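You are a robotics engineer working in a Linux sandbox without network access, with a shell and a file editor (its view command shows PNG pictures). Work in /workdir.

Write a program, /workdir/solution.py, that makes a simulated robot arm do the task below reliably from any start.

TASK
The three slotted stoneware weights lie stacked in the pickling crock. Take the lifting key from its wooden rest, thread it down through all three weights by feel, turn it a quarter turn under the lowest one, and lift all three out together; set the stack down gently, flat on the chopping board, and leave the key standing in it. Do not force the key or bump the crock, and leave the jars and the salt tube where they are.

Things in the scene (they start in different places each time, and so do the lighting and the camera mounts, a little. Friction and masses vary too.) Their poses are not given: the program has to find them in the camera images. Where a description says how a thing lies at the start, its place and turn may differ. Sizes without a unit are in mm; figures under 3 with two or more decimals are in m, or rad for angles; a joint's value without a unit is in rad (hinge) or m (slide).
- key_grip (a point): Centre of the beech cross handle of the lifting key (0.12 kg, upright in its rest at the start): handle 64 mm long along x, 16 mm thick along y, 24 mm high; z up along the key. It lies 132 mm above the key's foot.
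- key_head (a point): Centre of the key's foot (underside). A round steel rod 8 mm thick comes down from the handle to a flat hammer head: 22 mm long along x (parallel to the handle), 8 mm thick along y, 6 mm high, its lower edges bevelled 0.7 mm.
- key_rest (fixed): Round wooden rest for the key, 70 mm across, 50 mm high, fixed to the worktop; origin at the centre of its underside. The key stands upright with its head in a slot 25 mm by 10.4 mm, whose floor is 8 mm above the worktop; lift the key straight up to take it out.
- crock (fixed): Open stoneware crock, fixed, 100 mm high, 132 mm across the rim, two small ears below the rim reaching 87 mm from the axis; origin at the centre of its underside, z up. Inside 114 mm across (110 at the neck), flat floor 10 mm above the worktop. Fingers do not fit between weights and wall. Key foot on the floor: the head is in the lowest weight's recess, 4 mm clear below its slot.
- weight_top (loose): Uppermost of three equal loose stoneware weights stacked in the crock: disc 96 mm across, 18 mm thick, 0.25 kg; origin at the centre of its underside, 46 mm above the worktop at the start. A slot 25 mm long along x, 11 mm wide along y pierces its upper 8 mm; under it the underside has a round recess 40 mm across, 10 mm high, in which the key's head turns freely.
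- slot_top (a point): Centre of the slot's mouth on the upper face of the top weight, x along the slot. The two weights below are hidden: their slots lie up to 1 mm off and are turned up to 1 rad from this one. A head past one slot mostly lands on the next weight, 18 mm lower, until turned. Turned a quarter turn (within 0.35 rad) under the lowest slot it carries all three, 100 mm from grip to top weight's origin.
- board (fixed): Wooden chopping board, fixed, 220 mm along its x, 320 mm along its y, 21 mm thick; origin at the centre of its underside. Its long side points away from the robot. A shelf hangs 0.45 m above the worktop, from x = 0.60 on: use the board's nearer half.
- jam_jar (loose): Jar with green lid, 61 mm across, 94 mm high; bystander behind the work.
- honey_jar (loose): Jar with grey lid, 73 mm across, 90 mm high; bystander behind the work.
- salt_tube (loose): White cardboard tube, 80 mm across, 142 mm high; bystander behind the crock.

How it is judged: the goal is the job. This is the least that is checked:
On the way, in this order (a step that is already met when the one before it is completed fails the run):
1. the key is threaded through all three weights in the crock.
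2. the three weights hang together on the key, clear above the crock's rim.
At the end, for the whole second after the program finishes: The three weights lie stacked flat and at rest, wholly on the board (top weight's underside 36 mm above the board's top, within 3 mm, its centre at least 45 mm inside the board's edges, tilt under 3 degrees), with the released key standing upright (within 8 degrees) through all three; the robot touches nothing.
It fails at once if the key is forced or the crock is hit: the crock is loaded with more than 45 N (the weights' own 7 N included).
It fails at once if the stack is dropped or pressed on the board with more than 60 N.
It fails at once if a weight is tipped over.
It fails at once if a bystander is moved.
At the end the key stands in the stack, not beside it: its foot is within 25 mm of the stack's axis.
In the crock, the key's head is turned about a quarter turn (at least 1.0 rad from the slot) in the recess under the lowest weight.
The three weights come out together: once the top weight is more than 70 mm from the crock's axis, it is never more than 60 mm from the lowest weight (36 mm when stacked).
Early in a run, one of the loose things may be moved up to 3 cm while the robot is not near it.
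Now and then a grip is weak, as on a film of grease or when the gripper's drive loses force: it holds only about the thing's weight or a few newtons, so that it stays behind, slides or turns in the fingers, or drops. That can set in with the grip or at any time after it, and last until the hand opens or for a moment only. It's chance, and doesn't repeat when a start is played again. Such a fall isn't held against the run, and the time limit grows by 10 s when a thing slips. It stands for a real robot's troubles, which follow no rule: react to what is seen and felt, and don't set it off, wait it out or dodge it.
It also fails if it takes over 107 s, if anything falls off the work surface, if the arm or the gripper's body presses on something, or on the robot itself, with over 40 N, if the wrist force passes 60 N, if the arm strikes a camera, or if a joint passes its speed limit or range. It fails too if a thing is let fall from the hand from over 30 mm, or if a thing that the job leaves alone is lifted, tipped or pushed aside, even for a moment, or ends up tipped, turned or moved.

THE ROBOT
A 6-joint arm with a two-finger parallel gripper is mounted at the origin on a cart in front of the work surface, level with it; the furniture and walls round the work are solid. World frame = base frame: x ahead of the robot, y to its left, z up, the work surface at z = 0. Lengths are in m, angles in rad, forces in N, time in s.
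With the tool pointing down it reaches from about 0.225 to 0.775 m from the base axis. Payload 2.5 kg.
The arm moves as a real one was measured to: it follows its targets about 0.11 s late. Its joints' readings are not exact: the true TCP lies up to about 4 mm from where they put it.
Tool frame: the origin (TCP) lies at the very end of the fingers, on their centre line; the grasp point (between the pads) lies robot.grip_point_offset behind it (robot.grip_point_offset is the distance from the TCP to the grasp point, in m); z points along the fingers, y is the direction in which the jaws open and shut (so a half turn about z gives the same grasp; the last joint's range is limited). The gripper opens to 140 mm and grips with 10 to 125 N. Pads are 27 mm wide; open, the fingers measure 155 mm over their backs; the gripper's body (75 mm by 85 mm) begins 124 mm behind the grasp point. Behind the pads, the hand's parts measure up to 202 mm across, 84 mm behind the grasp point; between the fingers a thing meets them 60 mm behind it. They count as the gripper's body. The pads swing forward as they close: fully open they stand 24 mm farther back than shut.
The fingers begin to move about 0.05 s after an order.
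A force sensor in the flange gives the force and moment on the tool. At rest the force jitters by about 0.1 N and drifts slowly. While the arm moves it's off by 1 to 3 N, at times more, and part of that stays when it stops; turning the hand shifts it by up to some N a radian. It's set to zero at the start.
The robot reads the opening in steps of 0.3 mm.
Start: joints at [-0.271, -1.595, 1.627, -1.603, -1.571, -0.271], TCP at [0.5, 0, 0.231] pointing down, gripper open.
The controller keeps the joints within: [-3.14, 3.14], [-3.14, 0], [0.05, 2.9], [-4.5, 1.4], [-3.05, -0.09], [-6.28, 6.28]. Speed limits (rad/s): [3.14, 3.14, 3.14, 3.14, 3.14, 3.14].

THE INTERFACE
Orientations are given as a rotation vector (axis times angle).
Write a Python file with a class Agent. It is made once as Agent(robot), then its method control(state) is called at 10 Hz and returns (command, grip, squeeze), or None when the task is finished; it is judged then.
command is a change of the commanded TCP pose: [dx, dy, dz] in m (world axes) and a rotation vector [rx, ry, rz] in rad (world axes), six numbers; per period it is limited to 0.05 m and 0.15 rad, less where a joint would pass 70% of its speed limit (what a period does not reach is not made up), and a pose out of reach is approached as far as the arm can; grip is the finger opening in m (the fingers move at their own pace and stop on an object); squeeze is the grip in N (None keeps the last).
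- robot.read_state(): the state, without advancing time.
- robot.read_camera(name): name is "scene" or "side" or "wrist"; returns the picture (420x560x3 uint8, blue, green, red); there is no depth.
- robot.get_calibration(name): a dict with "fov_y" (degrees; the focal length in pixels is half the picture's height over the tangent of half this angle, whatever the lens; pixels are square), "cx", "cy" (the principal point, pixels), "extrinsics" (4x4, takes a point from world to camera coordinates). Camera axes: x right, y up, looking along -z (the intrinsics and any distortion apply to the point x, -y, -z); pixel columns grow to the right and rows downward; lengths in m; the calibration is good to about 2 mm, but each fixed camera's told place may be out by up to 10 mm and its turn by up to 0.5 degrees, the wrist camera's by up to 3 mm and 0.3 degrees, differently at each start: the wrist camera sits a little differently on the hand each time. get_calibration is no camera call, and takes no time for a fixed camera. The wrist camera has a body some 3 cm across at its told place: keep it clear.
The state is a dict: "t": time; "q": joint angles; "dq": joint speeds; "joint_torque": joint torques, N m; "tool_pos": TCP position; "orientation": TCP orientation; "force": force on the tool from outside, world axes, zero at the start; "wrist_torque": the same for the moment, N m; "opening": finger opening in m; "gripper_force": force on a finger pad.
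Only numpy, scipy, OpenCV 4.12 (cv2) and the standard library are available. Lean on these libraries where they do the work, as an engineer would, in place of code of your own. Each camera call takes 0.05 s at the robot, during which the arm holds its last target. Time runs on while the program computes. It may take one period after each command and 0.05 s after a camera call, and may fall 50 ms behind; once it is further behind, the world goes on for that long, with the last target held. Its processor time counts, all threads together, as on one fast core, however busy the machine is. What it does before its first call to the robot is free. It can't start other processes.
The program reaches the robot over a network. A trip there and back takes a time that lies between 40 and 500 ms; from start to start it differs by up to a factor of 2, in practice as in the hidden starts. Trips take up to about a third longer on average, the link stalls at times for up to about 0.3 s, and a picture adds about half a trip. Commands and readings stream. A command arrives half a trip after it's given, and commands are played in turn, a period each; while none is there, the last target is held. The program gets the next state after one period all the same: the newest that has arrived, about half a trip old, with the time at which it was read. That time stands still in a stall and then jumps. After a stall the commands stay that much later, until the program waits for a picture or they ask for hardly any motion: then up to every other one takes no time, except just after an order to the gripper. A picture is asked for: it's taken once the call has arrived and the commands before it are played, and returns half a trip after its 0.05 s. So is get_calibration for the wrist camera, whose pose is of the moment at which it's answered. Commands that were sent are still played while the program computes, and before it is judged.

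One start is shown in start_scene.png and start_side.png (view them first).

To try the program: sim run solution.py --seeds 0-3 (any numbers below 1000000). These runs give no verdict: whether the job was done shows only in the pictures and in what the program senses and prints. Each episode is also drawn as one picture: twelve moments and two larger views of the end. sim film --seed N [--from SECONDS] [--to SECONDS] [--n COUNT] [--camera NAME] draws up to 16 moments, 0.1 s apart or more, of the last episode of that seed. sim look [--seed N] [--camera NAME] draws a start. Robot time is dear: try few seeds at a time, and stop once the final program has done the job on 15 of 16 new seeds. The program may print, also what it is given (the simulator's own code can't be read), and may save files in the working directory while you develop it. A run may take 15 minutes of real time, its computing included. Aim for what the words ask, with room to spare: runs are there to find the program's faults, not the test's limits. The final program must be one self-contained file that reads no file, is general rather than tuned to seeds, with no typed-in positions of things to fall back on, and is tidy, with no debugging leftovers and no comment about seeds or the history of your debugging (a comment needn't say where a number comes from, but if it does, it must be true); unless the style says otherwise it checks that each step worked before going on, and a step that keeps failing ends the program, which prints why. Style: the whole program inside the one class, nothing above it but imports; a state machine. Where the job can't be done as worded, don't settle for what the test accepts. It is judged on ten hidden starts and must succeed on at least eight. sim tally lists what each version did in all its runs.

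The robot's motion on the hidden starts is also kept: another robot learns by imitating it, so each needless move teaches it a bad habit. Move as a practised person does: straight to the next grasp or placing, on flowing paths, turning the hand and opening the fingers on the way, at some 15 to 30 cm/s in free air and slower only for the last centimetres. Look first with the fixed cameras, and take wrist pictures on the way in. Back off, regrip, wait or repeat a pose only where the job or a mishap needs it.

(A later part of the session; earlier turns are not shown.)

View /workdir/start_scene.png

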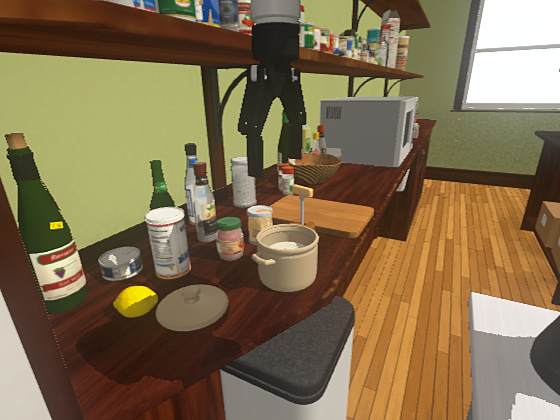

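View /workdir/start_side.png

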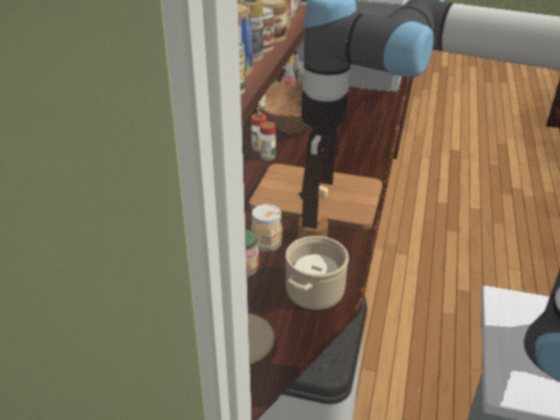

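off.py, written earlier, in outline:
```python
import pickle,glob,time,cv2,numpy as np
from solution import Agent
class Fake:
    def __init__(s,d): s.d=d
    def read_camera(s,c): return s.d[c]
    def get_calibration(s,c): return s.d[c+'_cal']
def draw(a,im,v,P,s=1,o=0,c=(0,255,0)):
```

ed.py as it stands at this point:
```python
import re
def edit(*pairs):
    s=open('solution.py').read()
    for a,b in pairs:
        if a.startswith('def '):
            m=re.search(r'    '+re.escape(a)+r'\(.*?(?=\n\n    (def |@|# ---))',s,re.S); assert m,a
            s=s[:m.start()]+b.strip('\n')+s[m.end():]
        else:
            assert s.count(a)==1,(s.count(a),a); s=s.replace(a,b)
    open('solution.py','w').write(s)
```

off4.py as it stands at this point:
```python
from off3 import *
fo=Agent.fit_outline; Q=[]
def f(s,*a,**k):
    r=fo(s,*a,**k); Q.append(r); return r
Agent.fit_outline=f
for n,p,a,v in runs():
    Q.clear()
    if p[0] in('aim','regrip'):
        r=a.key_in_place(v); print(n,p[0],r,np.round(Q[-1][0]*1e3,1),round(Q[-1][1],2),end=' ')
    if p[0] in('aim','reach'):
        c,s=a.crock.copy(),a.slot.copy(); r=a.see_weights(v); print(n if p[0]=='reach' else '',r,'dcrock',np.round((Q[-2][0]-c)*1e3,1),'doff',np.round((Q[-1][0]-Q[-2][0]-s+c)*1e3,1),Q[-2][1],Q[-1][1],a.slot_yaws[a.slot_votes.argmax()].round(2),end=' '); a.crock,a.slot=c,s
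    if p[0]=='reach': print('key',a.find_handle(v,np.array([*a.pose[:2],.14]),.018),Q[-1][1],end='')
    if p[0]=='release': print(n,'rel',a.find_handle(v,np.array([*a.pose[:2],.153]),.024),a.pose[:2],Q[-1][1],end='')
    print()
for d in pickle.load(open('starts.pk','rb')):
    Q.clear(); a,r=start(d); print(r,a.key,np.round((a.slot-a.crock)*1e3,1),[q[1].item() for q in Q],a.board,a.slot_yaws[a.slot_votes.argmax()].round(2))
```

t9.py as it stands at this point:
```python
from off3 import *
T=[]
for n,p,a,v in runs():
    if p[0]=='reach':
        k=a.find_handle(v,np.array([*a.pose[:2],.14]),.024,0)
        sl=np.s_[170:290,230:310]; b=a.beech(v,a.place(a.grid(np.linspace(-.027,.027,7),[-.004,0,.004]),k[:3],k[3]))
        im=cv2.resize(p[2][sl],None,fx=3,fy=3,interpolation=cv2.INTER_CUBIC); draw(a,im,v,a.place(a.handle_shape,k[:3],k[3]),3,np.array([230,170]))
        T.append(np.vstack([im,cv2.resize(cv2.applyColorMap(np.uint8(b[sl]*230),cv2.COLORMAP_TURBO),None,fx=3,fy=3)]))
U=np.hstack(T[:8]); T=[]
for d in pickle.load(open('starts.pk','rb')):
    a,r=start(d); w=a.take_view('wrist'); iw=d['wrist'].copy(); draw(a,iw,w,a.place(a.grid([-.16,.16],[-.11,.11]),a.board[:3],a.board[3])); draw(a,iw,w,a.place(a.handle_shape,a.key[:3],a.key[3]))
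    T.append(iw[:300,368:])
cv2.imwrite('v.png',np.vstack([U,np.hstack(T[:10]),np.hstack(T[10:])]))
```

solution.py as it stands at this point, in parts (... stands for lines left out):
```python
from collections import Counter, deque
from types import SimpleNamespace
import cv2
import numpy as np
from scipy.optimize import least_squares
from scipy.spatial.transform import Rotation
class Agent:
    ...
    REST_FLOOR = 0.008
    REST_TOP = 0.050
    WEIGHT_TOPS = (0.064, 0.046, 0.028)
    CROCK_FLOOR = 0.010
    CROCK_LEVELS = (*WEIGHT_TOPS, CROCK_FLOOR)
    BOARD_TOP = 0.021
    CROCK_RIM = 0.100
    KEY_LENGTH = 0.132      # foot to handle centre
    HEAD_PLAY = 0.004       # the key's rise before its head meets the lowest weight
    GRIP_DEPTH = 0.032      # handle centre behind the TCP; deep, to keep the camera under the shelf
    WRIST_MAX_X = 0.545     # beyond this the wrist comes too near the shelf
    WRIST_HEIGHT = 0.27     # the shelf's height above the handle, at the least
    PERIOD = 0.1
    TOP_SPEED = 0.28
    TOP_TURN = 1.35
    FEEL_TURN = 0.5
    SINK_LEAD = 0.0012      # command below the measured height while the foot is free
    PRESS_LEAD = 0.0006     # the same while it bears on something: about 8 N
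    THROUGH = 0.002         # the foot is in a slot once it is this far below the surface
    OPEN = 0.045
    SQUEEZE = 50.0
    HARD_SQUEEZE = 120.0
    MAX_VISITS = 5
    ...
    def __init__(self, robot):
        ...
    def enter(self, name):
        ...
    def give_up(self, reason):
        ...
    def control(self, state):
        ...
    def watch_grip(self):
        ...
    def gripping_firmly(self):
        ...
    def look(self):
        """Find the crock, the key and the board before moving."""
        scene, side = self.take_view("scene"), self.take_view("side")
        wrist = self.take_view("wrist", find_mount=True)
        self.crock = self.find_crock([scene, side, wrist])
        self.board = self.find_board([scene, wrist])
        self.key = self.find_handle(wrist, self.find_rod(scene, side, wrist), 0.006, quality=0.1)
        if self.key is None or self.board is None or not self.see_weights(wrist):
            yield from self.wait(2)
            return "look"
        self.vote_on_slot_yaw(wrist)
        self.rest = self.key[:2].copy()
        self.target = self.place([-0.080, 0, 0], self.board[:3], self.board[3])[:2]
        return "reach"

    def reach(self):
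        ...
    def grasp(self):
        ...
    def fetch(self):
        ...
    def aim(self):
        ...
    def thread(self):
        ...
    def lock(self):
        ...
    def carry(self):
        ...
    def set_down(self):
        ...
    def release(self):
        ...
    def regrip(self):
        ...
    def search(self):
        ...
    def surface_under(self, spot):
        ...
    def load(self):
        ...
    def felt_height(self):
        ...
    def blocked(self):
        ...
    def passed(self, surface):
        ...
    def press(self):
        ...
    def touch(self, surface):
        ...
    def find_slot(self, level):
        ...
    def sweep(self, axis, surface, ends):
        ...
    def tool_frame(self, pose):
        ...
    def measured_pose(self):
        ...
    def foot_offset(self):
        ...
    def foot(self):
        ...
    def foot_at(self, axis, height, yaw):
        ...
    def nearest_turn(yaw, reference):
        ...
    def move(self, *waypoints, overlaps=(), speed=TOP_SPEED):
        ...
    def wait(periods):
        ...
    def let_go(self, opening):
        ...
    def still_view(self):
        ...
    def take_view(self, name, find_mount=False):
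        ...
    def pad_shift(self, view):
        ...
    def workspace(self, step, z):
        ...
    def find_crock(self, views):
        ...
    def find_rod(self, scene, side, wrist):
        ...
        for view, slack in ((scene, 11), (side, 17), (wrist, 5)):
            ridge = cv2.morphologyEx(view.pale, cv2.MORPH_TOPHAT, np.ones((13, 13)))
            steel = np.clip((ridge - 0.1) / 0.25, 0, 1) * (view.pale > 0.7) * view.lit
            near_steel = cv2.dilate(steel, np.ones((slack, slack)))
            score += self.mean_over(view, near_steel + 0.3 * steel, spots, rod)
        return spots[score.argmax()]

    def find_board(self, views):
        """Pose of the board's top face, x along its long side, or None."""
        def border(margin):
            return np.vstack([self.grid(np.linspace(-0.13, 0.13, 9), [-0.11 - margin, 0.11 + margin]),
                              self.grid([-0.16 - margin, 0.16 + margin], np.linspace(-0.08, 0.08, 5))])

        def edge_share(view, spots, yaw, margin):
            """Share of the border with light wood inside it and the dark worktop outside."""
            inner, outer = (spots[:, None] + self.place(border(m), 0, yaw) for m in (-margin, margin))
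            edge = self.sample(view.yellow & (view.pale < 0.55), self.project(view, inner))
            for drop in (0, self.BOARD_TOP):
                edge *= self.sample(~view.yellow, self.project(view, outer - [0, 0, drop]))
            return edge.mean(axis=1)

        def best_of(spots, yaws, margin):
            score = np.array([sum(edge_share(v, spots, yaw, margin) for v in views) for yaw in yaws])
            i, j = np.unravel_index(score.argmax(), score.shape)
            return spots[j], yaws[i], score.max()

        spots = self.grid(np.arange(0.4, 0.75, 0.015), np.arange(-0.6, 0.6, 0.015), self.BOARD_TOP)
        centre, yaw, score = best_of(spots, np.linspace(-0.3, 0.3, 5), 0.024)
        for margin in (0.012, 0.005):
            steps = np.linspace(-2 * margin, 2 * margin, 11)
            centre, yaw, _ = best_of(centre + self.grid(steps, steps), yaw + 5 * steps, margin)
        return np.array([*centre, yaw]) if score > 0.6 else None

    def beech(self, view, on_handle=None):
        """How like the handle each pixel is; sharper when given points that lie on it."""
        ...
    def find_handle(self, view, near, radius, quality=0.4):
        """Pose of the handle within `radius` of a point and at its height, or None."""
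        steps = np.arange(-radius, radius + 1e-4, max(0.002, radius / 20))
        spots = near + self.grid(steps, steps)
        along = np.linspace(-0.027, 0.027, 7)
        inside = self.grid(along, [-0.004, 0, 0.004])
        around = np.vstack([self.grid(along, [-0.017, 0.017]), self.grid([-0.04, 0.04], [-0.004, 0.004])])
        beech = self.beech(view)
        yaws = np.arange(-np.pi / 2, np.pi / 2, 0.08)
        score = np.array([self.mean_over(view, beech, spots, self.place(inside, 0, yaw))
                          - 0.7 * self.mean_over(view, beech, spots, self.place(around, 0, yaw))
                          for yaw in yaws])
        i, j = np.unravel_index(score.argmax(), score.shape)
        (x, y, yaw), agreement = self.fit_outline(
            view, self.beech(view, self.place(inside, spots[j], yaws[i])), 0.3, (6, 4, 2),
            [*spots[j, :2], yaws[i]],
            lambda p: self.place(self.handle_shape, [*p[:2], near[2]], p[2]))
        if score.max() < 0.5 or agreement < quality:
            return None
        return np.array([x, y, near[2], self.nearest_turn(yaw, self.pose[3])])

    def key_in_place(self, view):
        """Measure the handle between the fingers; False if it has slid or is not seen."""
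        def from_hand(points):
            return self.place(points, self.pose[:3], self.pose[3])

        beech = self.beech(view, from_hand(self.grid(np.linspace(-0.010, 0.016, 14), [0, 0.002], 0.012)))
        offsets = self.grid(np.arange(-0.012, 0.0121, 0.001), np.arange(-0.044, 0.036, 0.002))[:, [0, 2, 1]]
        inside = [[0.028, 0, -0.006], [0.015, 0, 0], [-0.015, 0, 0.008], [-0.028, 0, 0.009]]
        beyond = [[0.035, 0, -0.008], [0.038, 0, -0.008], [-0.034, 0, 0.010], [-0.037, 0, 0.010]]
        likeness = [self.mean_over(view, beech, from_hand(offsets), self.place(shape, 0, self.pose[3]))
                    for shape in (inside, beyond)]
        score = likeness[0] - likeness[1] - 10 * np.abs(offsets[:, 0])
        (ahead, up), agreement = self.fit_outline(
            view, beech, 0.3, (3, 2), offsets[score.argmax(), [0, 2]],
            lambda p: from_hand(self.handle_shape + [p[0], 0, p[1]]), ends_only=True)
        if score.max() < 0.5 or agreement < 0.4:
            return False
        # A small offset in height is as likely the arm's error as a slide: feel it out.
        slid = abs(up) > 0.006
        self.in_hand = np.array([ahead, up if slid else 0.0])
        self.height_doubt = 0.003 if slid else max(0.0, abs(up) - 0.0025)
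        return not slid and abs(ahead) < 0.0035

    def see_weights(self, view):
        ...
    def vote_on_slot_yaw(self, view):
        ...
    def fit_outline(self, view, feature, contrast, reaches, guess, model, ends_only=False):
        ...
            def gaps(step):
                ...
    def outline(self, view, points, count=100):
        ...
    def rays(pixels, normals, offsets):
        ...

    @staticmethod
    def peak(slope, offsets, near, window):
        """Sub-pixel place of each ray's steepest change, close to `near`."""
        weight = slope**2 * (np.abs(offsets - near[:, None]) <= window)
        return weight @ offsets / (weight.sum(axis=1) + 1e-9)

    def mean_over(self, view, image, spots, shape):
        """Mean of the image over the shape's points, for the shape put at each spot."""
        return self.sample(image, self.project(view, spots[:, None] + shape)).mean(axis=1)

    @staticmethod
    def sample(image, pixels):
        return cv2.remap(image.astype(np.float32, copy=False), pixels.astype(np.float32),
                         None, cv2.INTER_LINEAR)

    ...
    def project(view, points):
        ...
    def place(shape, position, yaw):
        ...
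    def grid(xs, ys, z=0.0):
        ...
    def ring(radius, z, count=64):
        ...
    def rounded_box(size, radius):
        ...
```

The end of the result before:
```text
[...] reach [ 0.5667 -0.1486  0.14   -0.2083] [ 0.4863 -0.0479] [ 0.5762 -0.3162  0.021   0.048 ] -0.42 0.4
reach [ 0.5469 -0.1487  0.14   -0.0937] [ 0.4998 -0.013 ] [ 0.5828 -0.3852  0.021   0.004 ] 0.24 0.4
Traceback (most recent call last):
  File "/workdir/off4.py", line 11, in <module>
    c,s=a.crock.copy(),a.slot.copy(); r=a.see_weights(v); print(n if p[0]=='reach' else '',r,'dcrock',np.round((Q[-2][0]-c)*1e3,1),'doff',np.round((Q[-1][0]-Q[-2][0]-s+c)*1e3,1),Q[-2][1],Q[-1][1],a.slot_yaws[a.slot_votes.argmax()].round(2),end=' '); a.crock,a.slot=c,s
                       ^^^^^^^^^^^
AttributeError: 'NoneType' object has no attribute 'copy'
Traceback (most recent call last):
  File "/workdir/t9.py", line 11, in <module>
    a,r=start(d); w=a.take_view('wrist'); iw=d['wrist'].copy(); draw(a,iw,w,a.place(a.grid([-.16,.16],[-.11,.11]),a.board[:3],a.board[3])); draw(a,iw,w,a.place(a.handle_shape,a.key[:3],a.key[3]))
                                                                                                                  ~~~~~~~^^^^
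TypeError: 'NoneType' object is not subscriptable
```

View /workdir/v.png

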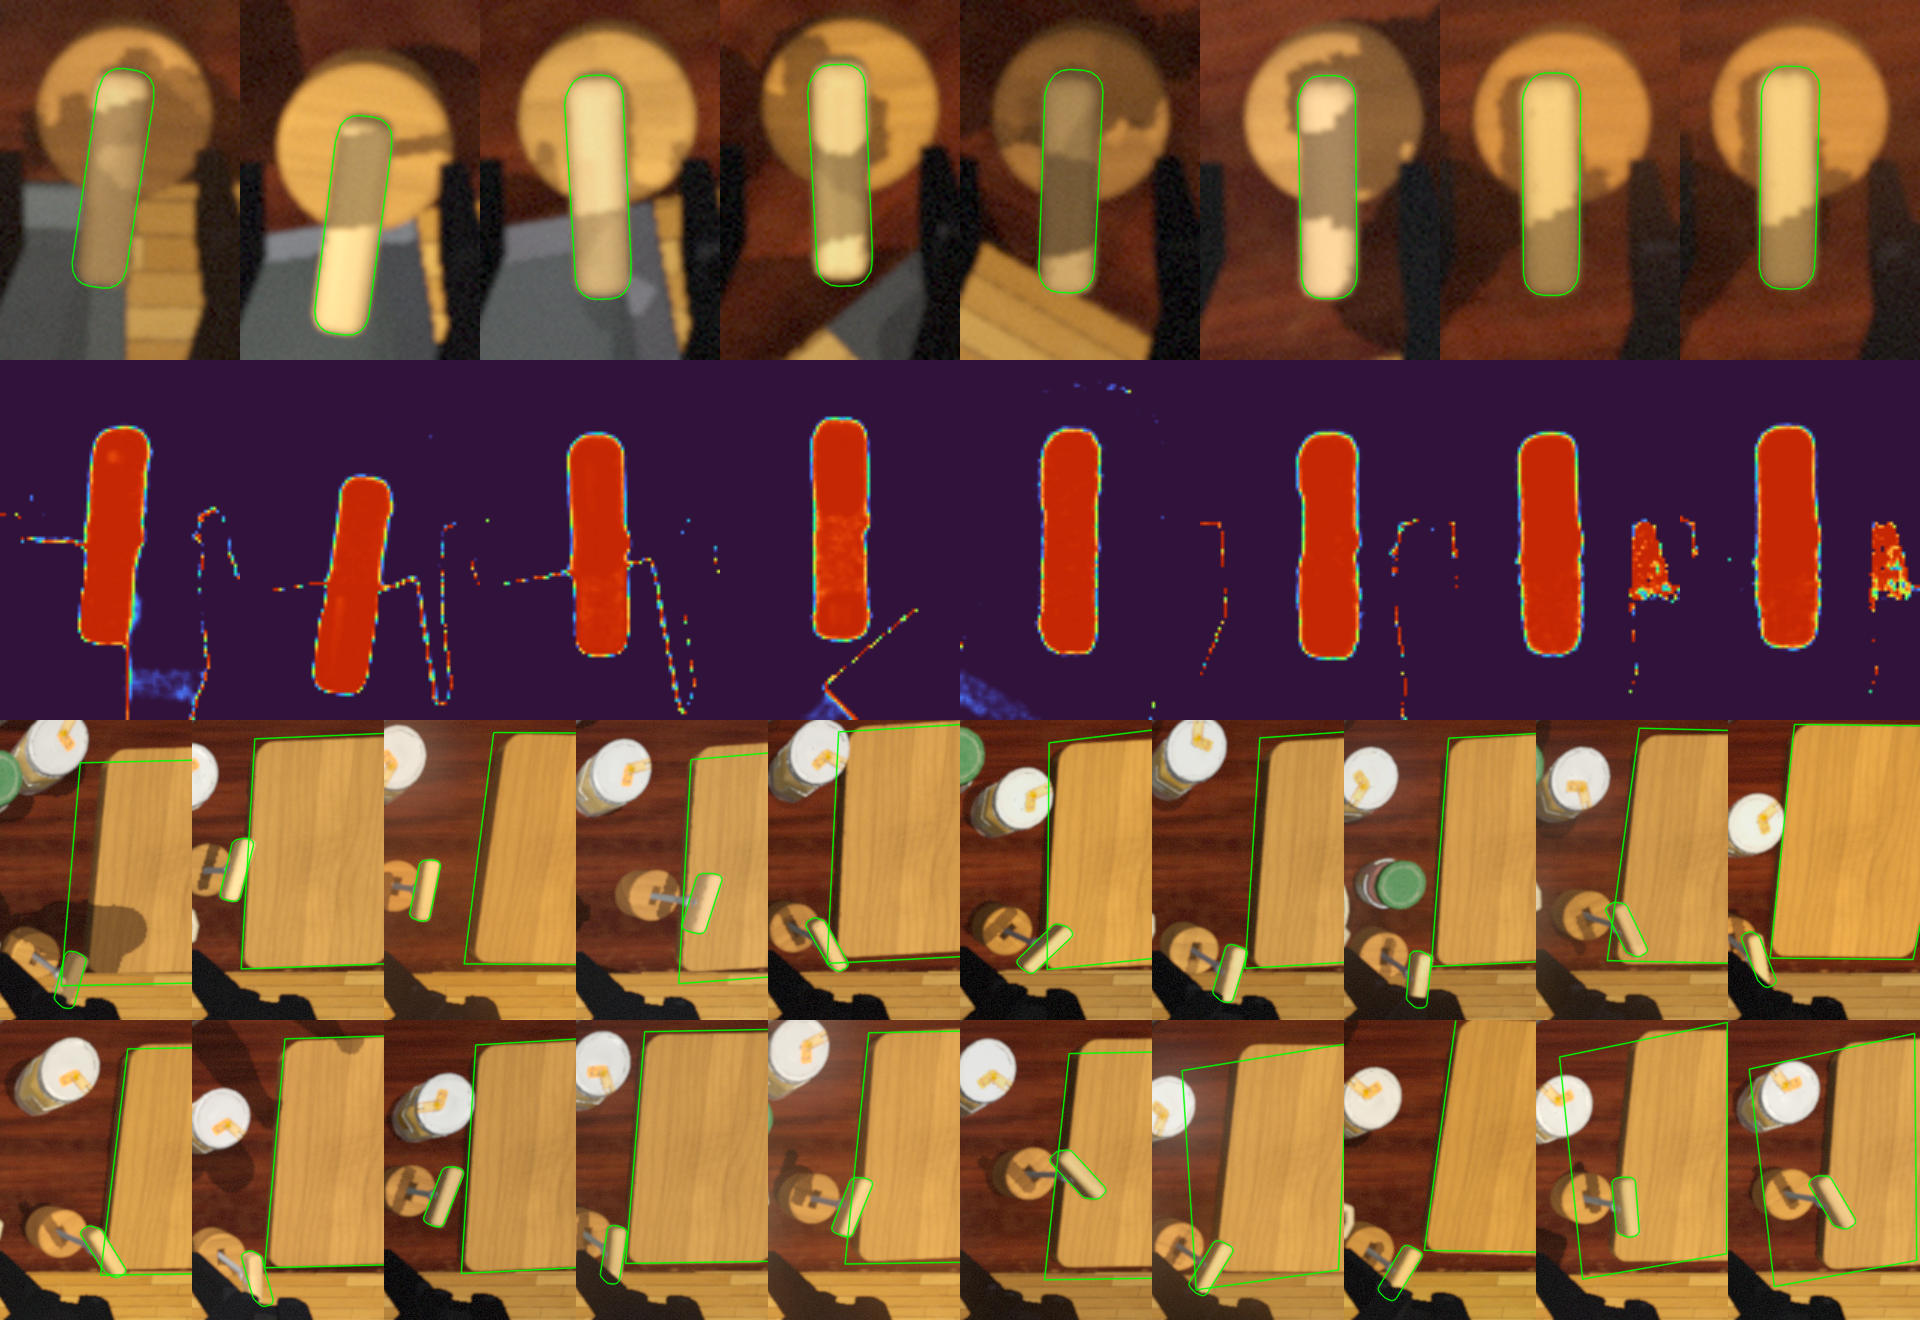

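```bash
cd /workdir; cat > t10.py <<'E'
import re
src=open('solution.py').read().replace("if score > 0.6 else None","if print(round(score,2),end=' ') is None else None")
import types,sys; m=types.ModuleType('solution'); exec(src,m.__dict__); sys.modules['solution']=m
from off import *
T=[]
for d in pickle.load(open('starts.pk','rb')):
    a,r=start(d); r=[]
    for c,sl in (('scene',np.s_[180:260,240:400]),('wrist',np.s_[:280,400:])):
        v=a.take_view(c); im=np.uint8(v.colour*.5+(v.yellow&(v.pale<.55))[...,None]*[0,0,120]+(~v.yellow)[...,None]*[120,0,0]); draw(a,im,v,a.place(a.grid([-.16,.16],[-.11,.11]),a.board[:3],a.board[3])); r.append(im[sl])
    T.append(np.vstack(r))
cv2.imwrite('v.png',np.vstack([np.hstack(T[:10]),np.hstack(T[10:])]))
E
python3 t10.py
```

View /workdir/v.png

```text
0.72 0.61 0.66 0.56 0.46 0.52 0.61 0.54 0.53 0.61 0.56 0.57 0.49 0.49 0.46 0.69 0.52 0.65 0.53 0.53
```

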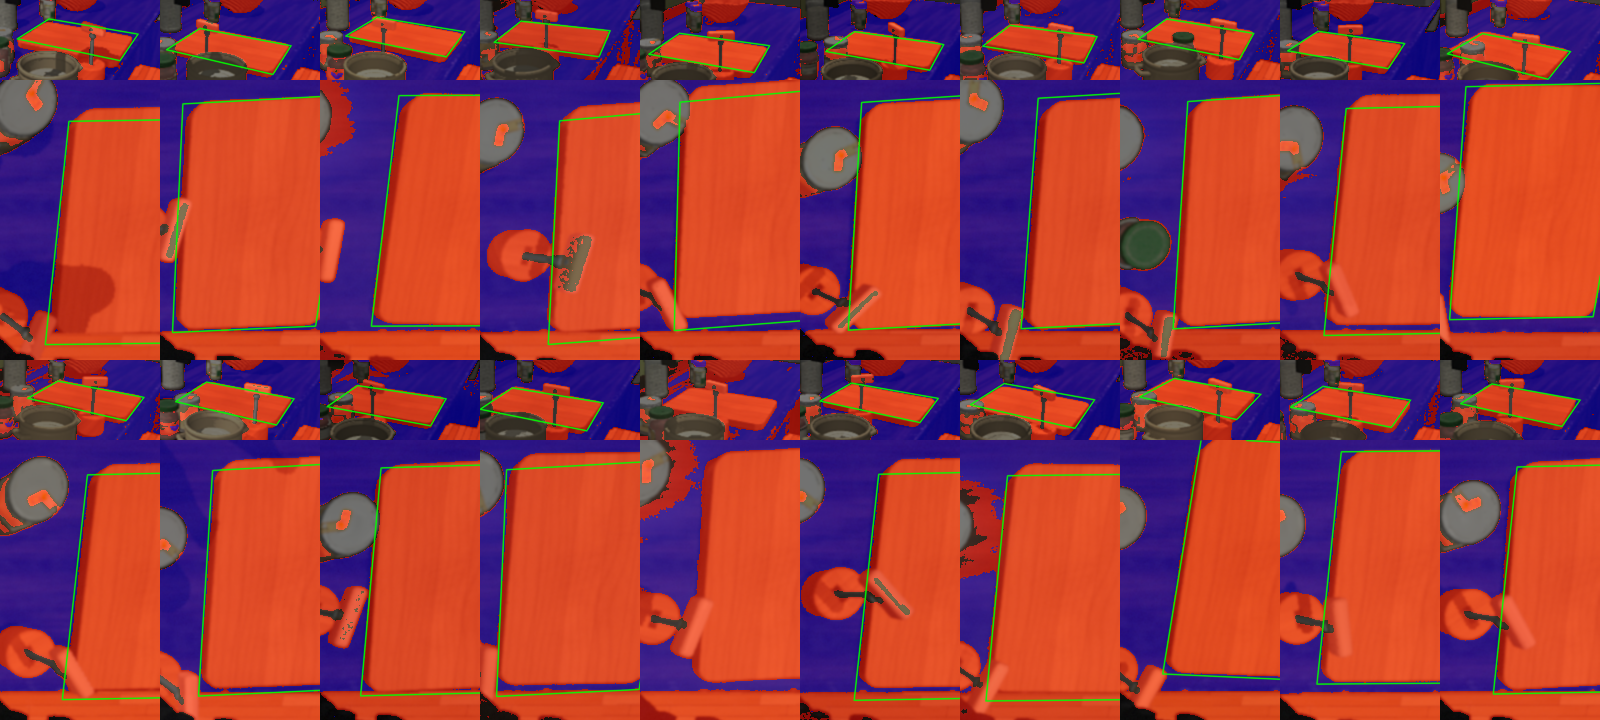

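```bash
cd /workdir; cat > e6.py <<'E'
from ed import edit
edit(
("def find_board",'''
    def find_board(self, scene, wrist):
        """Pose of the board's top face, x along its long side, or None."""
        along, across = np.linspace(-0.14, 0.14, 7), np.linspace(-0.09, 0.09, 5)
        inside = self.grid(along, across)
        around = np.vstack([self.grid(along, [-0.14, 0.14]), self.grid([-0.185, 0.185], across)])
        spots = self.grid(np.arange(0.4, 0.75, 0.015), np.arange(-0.6, 0.6, 0.015), self.BOARD_TOP)
        yaws = np.linspace(-0.3, 0.3, 7)
        score = 0
        for view in (scene, wrist):
            # Light wood counts for the board, the dark worktop against it.
            wood = (view.yellow & (view.pale < 0.55)).astype(np.float32) - ~view.yellow
            score += self.contrast(view, wood, spots, yaws, inside, around)
        i, j = np.unravel_index(score.argmax(), score.shape)
        slab = np.vstack([self.grid([-0.16, 0.16], [-0.11, 0.11], z) for z in (0, self.BOARD_TOP)])
        (x, y, yaw), agreement = self.fit_outline(
            wrist, wrist.yellow, 0.5, (16, 6, 2), [*spots[j, :2], yaws[i]],
            lambda p: self.place(slab, [*p[:2], 0], p[2]))
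        return np.array([x, y, self.BOARD_TOP, yaw]) if score.max() > 1.2 and agreement > 0.1 else None
'''),
("self.find_board([scene, wrist])","self.find_board(scene, wrist)"),
('''        score = np.array([self.mean_over(view, beech, spots, self.place(inside, 0, yaw))
                          - 0.7 * self.mean_over(view, beech, spots, self.place(around, 0, yaw))
                          for yaw in yaws])
''','''        score = self.contrast(view, self.beech(view), spots, yaws, inside, around)
'''),
("        beech = self.beech(view)\n        yaws","        yaws"),
("score.max() < 0.5 or agreement < quality","score.max() < 0.4 or agreement < quality"),
('''        likeness = [self.mean_over(view, beech, from_hand(offsets), self.place(shape, 0, self.pose[3]))
                    for shape in (inside, beyond)]
        score = likeness[0] - likeness[1] - 10 * np.abs(offsets[:, 0])
''','''        score = self.contrast(view, beech, from_hand(offsets), [self.pose[3]], inside, beyond)[0]
        score -= 10 * np.abs(offsets[:, 0])     # a slide is more likely up or down than along
'''),
("    def mean_over(",'''    def contrast(self, view, image, spots, yaws, inside, around):
        """For each yaw and spot, how much higher the image is inside a shape than around it."""
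        return np.array([self.mean_over(view, image, spots, self.place(inside, 0, yaw))
                         - self.mean_over(view, image, spots, self.place(around, 0, yaw)) for yaw in yaws])

    def mean_over('''),
)
E
python3 e6.py; sed -i 's/replace("if score > 0.6 else None","if print(round(score,2),end=. .) is None else None")/replace("if score.max() > 1.2 and agreement > 0.1 else None","if print(score.max().round(2),agreement,end=\\"; \\") is None else None")/' t10.py; python3 t10.py; cp v.png v2.png; echo; python3 off4.py; python3 t9.py; cp v.png v3.png; python3 off.py 2>/dev/null | head -3
```

View /workdir/v3.png

```text
2.25 0.1; 2.54 0.29; 2.42 0.32; 2.31 0.23; 2.1 0.28; 2.02 0.25; 2.18 0.3; 1.96 0.34; 1.99 0.37; 2.51 0.34; 1.9 0.08; 2.15 0.45; 2.2 0.25; 2.15 0.44; 2.08 0.25; 2.46 0.0; 2.11 0.07; 2.36 0.33; 2.1 0.16; 2.06 0.27; 
r_443_194 True dcrock [-0.9  1.9] doff [-0.5 -1.4] 0.63 0.9 -1.19 key [ 0.4421 -0.1949  0.14   -0.0719] 0.69
r_443_194 aim True [0.2 0.4] 0.88  True dcrock [0.3 0.1] doff [-0.2 -0.8] 0.61 0.79 -1.19 
r_443_194 rel [ 0.5083 -0.394   0.153   0.3895] [ 0.5083 -0.3924] 0.83
FAIL [ 0.4476 -0.1872  0.14   -0.2922] None None -1.57 0.34
Traceback (most recent call last):
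  File "/workdir/off4.py", line 11, in <module>
    c,s=a.crock.copy(),a.slot.copy(); r=a.see_weights(v); print(n if p[0]=='reach' else '',r,'dcrock',np.round((Q[-2][0]-c)*1e3,1),'doff',np.round((Q[-1][0]-Q[-2][0]-s+c)*1e3,1),Q[-2][1],Q[-1][1],a.slot_yaws[a.slot_votes.argmax()].round(2),end=' '); a.crock,a.slot=c,s
                       ^^^^^^^^^^^
AttributeError: 'NoneType' object has no attribute 'copy'
Traceback (most recent call last):
  File "/workdir/t9.py", line 11, in <module>
    a,r=start(d); w=a.take_view('wrist'); iw=d['wrist'].copy(); draw(a,iw,w,a.place(a.grid([-.16,.16],[-.11,.11]),a.board[:3],a.board[3])); draw(a,iw,w,a.place(a.handle_shape,a.key[:3],a.key[3]))
                                                                                                                  ~~~~~~~^^^^
TypeError: 'NoneType' object is not subscriptable
```

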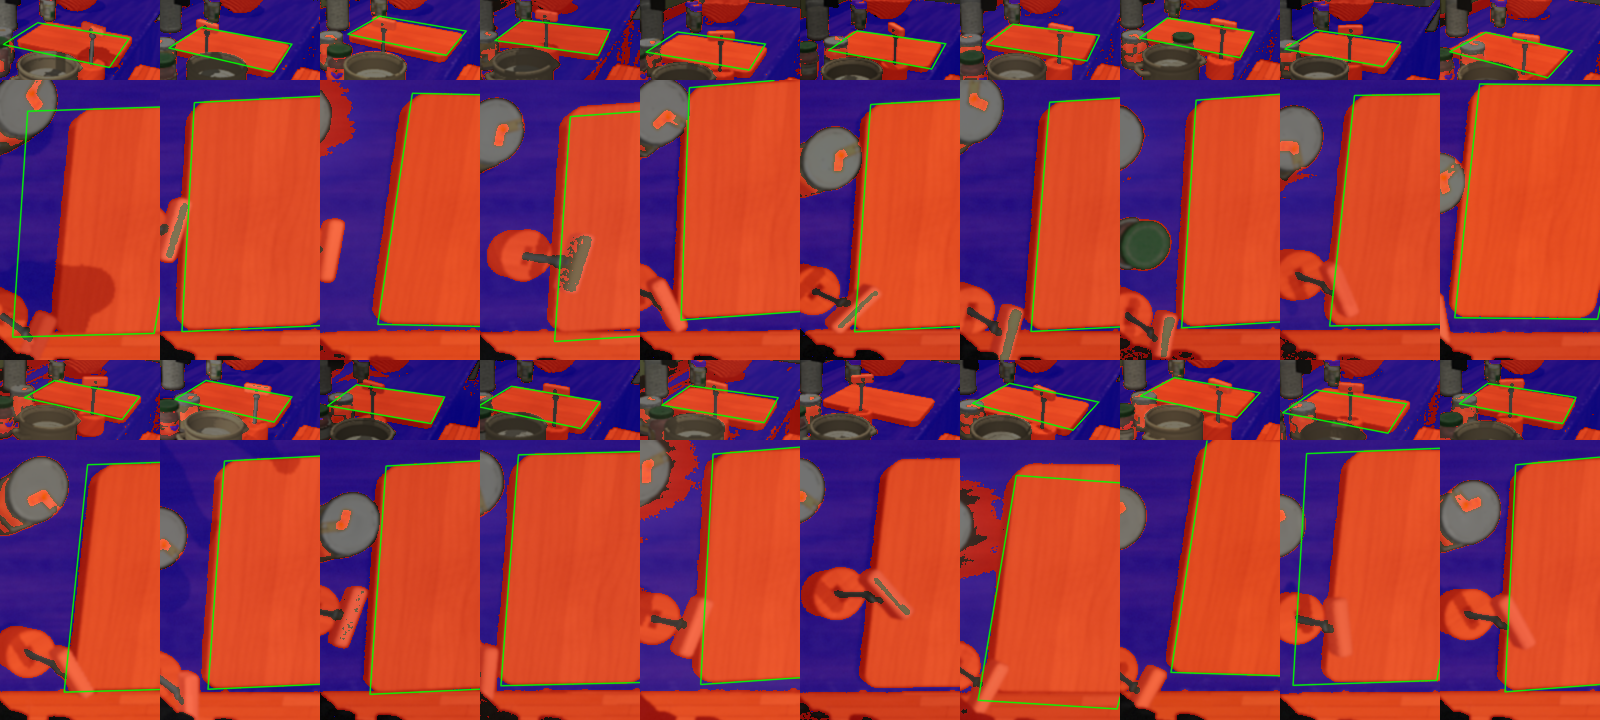

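```bash
cd /workdir; cat > e7.py <<'E'
from ed import edit
edit(
("def find_board",'''
    def find_board(self, views):
        """Pose of the board's top face, x along its long side, or None."""
        # Light wood counts for the board, the dark worktop against it.
        woods = [(v.yellow & (v.pale < 0.55)).astype(np.float32) - ~v.yellow for v in views]
        along, across = np.linspace(-0.13, 0.13, 7), np.linspace(-0.08, 0.08, 5)

        def border(*margins):
            return np.vstack([side for m in margins for side in (
                self.grid(along, [-0.11 - m, 0.11 + m]), self.grid([-0.16 - m, 0.16 + m], across))])

        def best_of(spots, yaws, inside, around):
            score = sum(self.contrast(v, wood, spots, yaws, inside, around) for v, wood in zip(views, woods))
            i, j = np.unravel_index(score.argmax(), score.shape)
            return spots[j], yaws[i], score.max()

        spots = self.grid(np.arange(0.4, 0.75, 0.015), np.arange(-0.6, 0.6, 0.015), self.BOARD_TOP)
        centre, yaw, score = best_of(spots, np.linspace(-0.3, 0.3, 5), border(-0.02), border(0.03))
        steps = np.linspace(-0.03, 0.03, 16)
        centre, yaw, _ = best_of(centre + self.grid(steps, steps), yaw + np.linspace(-0.16, 0.16, 9),
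                                 border(-0.003, -0.010), border(0.005, 0.014))
        return np.array([*centre, yaw]) if score > 1.2 else None
'''),
("self.find_board(scene, wrist)","self.find_board([scene, wrist])"),
("None, cv2.INTER_LINEAR)","None, cv2.INTER_LINEAR, borderMode=cv2.BORDER_REPLICATE)"),
)
E
python3 e7.py; sed -i 's/^src=.*/src=open("solution.py").read().replace("if score > 1.2 else","if print(score.round(2),end=\\" \\") is None else")/' t10.py; python3 t10.py; echo; python3 off4.py; python3 t9.py; cp v.png v3.png; python3 off.py 2>/dev/null | head -3
```

View /workdir/v3.png

```text
2.15 2.42 2.52 2.37 1.74 2.09 2.41 2.22 2.1 2.57 2.18 2.23 2.11 2.24 2.08 2.42 1.94 2.26 2.02 2.1 
r_443_194 True dcrock [-0.9  1.9] doff [-0.5 -1.4] 0.63 0.9 -1.19 key [ 0.4421 -0.1949  0.14   -0.0719] 0.69
r_443_194 aim True [0.2 0.4] 0.88  True dcrock [0.3 0.1] doff [-0.2 -0.8] 0.61 0.79 -1.19 
r_443_194 rel [ 0.5083 -0.394   0.153   0.3895] [ 0.5083 -0.3924] 0.83
r_446_187 True dcrock [-0.4  0.8] doff [-0.3 -1.6] 0.58 0.84 -1.26 key [ 0.446  -0.187   0.14   -0.3103] 0.97
r_446_187 aim True [ 0.1 -0.2] 0.88  True dcrock [-0.7  0.3] doff [-0.3 -0.4] 0.63 0.79 -1.26 
r_446_187 rel [ 0.4735 -0.3418  0.153  -0.1381] [ 0.4731 -0.341 ] 0.89
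r_452_195 True dcrock [-0.6  1.4] doff [-0.3 -1.1] 0.6 0.81 -0.42 key [ 0.4525 -0.1956  0.14   -0.169 ] 0.74
r_452_195 aim True [-0.3 -1.9] 0.94  True dcrock [-0.1  0.1] doff [ 0.2 -0.1] 0.57 0.76 -0.42 
r_452_195 regrip True [-0.  -1.4] 0.94 
r_452_195 regrip True [0.2 0.3] 0.47 

r_478_201 False dcrock [-0.2  0.4] doff [ 0.3 -0.8] 0.16 0.28 -0.8 key [ 0.4782 -0.2015  0.14   -0.7392] 0.69
r_478_201 aim True [ 0.1 -2.2] 0.88  True dcrock [-0.1  0.1] doff [-0.4  0.3] 0.58 0.73 -0.8 
r_478_201 rel [ 0.5016 -0.3875  0.153   0.1634] [ 0.5009 -0.387 ] 0.88
r_486_172 True dcrock [-0.8 -0.1] doff [-0.2 -0.6] 0.57 1.0 0.38 key [ 0.4864 -0.1723  0.14    0.5243] 0.87
r_486_172 aim True [0.4 1. ] 0.88  True dcrock [-0.  -0.2] doff [0.5 0.1] 0.53 0.84 0.38 
r_486_172 rel [ 0.5113 -0.3454  0.153  -1.5654] [ 0.5111 -0.3452] 0.94
r_532_240 False dcrock [-1.4  1.7] doff [-0.3 -2.6] 0.34 0.49 -0.21 key [ 0.5325 -0.2407  0.14   -0.1685] 1.0
r_532_240 aim True [ 0.1 -0.1] 1.0  True dcrock [-0.  -0.4] doff [ 0.4 -0.9] 0.58 0.81 -0.21 
r_532_240 rel [ 0.4844 -0.4048  0.153   0.5178] [ 0.4843 -0.4034] 0.75
r_545_149 False dcrock [-0.8  0.5] doff [ 0.  -0.8] 0.32 0.41 0.24 key [ 0.5458 -0.1496  0.14   -0.0975] 0.89
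r_545_149 regrip False [ -0.9 -36.3] 0.94 
r_545_149 regrip False [ 1.1 35.1] 0.94 

r_545_149 False dcrock [-0.7  0.5] doff [-0.1 -0.8] 0.33 0.45 0.24 key [ 0.5457 -0.1496  0.14   -0.1317] 0.85
r_545_149 aim True [ 0.8 -0.7] 0.94  True dcrock [-0.1 -0.2] doff [0. 0.] 0.59 0.81 0.24 
r_545_149 rel [ 0.4994 -0.3799  0.153  -0.9172] [ 0.4984 -0.3782] 0.9
r_566_150 False dcrock [ 3.9 -2.9] doff [-5.2  2.3] 0.07 0.32 -0.42 key [ 0.5664 -0.1501  0.14   -0.2218] 0.97
r_566_150 aim True [ 0.2 -1.5] 0.94  True dcrock [-1.  -0.4] doff [ 0.9 -0.4] 0.56 0.56 -0.42 
r_566_150 aim True [ 0.2 -1.6] 0.89  True dcrock [-1.  -0.4] doff [ 1.3 -0.7] 0.55 0.59 -0.42 
r_566_150 aim True [ 0.2 -1.6] 0.94  True dcrock [-1.  -0.4] doff [ 1.  -0.5] 0.55 0.59 -0.42 
r_566_150 aim True [ 0.2 -1.5] 0.94  True dcrock [-1.  -0.4] doff [ 1.2 -0.6] 0.56 0.62 -0.42 
r_566_150 aim True [ 0.2 -1.6] 0.94  True dcrock [-1.  -0.4] doff [ 0.9 -0.4] 0.56 0.57 -0.42 
reach [ 0.4476 -0.1872  0.14   -0.2922] [1.  0.5] [0.7, 0.62, 0.98] [ 0.556 -0.378  0.021  0.04 ] -1.26
reach [ 0.5667 -0.1486  0.14   -0.2083] [-1.3 -0.7] [0.95, 0.54, 0.94] [ 0.579 -0.329  0.021  0.04 ] -0.42
reach [ 0.5469 -0.1487  0.14   -0.0937] [ 0.5 -0.9] [0.93, 0.62, 0.94] [ 0.586 -0.385  0.021  0.   ] 0.24
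reach [ 0.5339 -0.2372  0.14   -0.1688] [2.5 1.6] [0.92, 0.68, 0.99] [ 0.564 -0.4    0.021  0.08 ] -0.21
reach [ 0.4873 -0.1723  0.14    0.5533] [-0.1  1.6] [0.72, 0.63, 0.93] [ 0.593 -0.344  0.021  0.03 ] 0.38
reach [ 0.4793 -0.2006  0.14   -0.7315] [-2. -0.] [0.86, 0.71, 0.9] [ 0.579 -0.373  0.021  0.12 ] -0.8
reach [ 0.454  -0.1948  0.14   -0.1485] [2.1 0.4] [0.85, 0.66, 1.0] [ 0.581 -0.392  0.021  0.08 ] -0.42
reach [ 0.444  -0.1946  0.14   -0.0702] [ 0.3 -0.4] [0.61, 0.81, 0.95] [ 0.582 -0.38   0.021  0.04 ] -1.19
reach [ 0.5034 -0.204   0.14    0.5063] [0.4 2. ] [0.93, 0.78, 1.0] [ 0.582 -0.365  0.021  0.   ] 0.98
reach [ 0.4686 -0.1417  0.14    0.2438] [1.7 0. ] [0.49, 0.61, 0.94] [ 0.596 -0.32   0.021 -0.03 ] 0.42
reach [ 0.4796 -0.2249  0.14    0.6103] [-0.4 -1.1] [0.91, 0.83, 0.94] [ 0.574 -0.41   0.021  0.04 ] 0.28
reach [ 0.4471 -0.1775  0.14    0.0838] [-0.5  2. ] [0.69, 0.59, 0.99] [ 0.582 -0.361  0.021  0.04 ] -1.12
reach [ 0.5383 -0.1665  0.14   -0.259 ] [-0.8 -0.7] [0.95, 0.61, 0.9] [ 0.571 -0.369  0.021  0.01 ] -0.87
reach [ 0.4753 -0.1481  0.14   -0.022 ] [-0.1  1.9] [0.78, 0.7, 0.99] [ 0.582 -0.323  0.021  0.04 ] -1.01
reach [ 0.5292 -0.1941  0.14   -0.268 ] [0.4 1.1] [0.93, 0.79, 0.96] [ 0.59  -0.373  0.021  0.04 ] 0.77
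reach [ 0.5622 -0.2281  0.14    0.8322] [-0.8 -1.4] [0.84, 0.67, 0.99] [ 0.556 -0.385  0.021  0.   ] -0.84
reach [ 0.4617 -0.175   0.14   -0.3996] [ 0.8 -2. ] [0.75, 0.63, 1.0] [ 0.56  -0.32   0.021  0.   ] 0.35
reach [ 0.4523 -0.1716  0.14   -0.4278] [-1.  -0.1] [0.6, 0.82, 0.88] [ 0.596 -0.376  0.021 -0.04 ] 0.0
reach [ 0.53   -0.1999  0.14    0.2315] [ 2.8 -0.3] [0.89, 0.59, 0.8] [ 0.59  -0.359  0.021  0.01 ] -0.35
reach [ 0.534  -0.2182  0.14    0.5979] [0.4 0.9] [0.96, 0.52, 0.94] [ 0.578 -0.385  0.021  0.08 ] -0.42
reach [ 0.4476 -0.1872  0.14   -0.2922] [ 0.4938 -0.0448] [ 0.556 -0.378  0.021  0.04 ] -1.26 0.35
reach [ 0.5667 -0.1486  0.14   -0.2083] [ 0.4863 -0.0479] [ 0.579 -0.329  0.021  0.04 ] -0.42 0.34
reach [ 0.5469 -0.1487  0.14   -0.0937] [ 0.4998 -0.013 ] [ 0.586 -0.385  0.021  0.   ] 0.24 0.34
```

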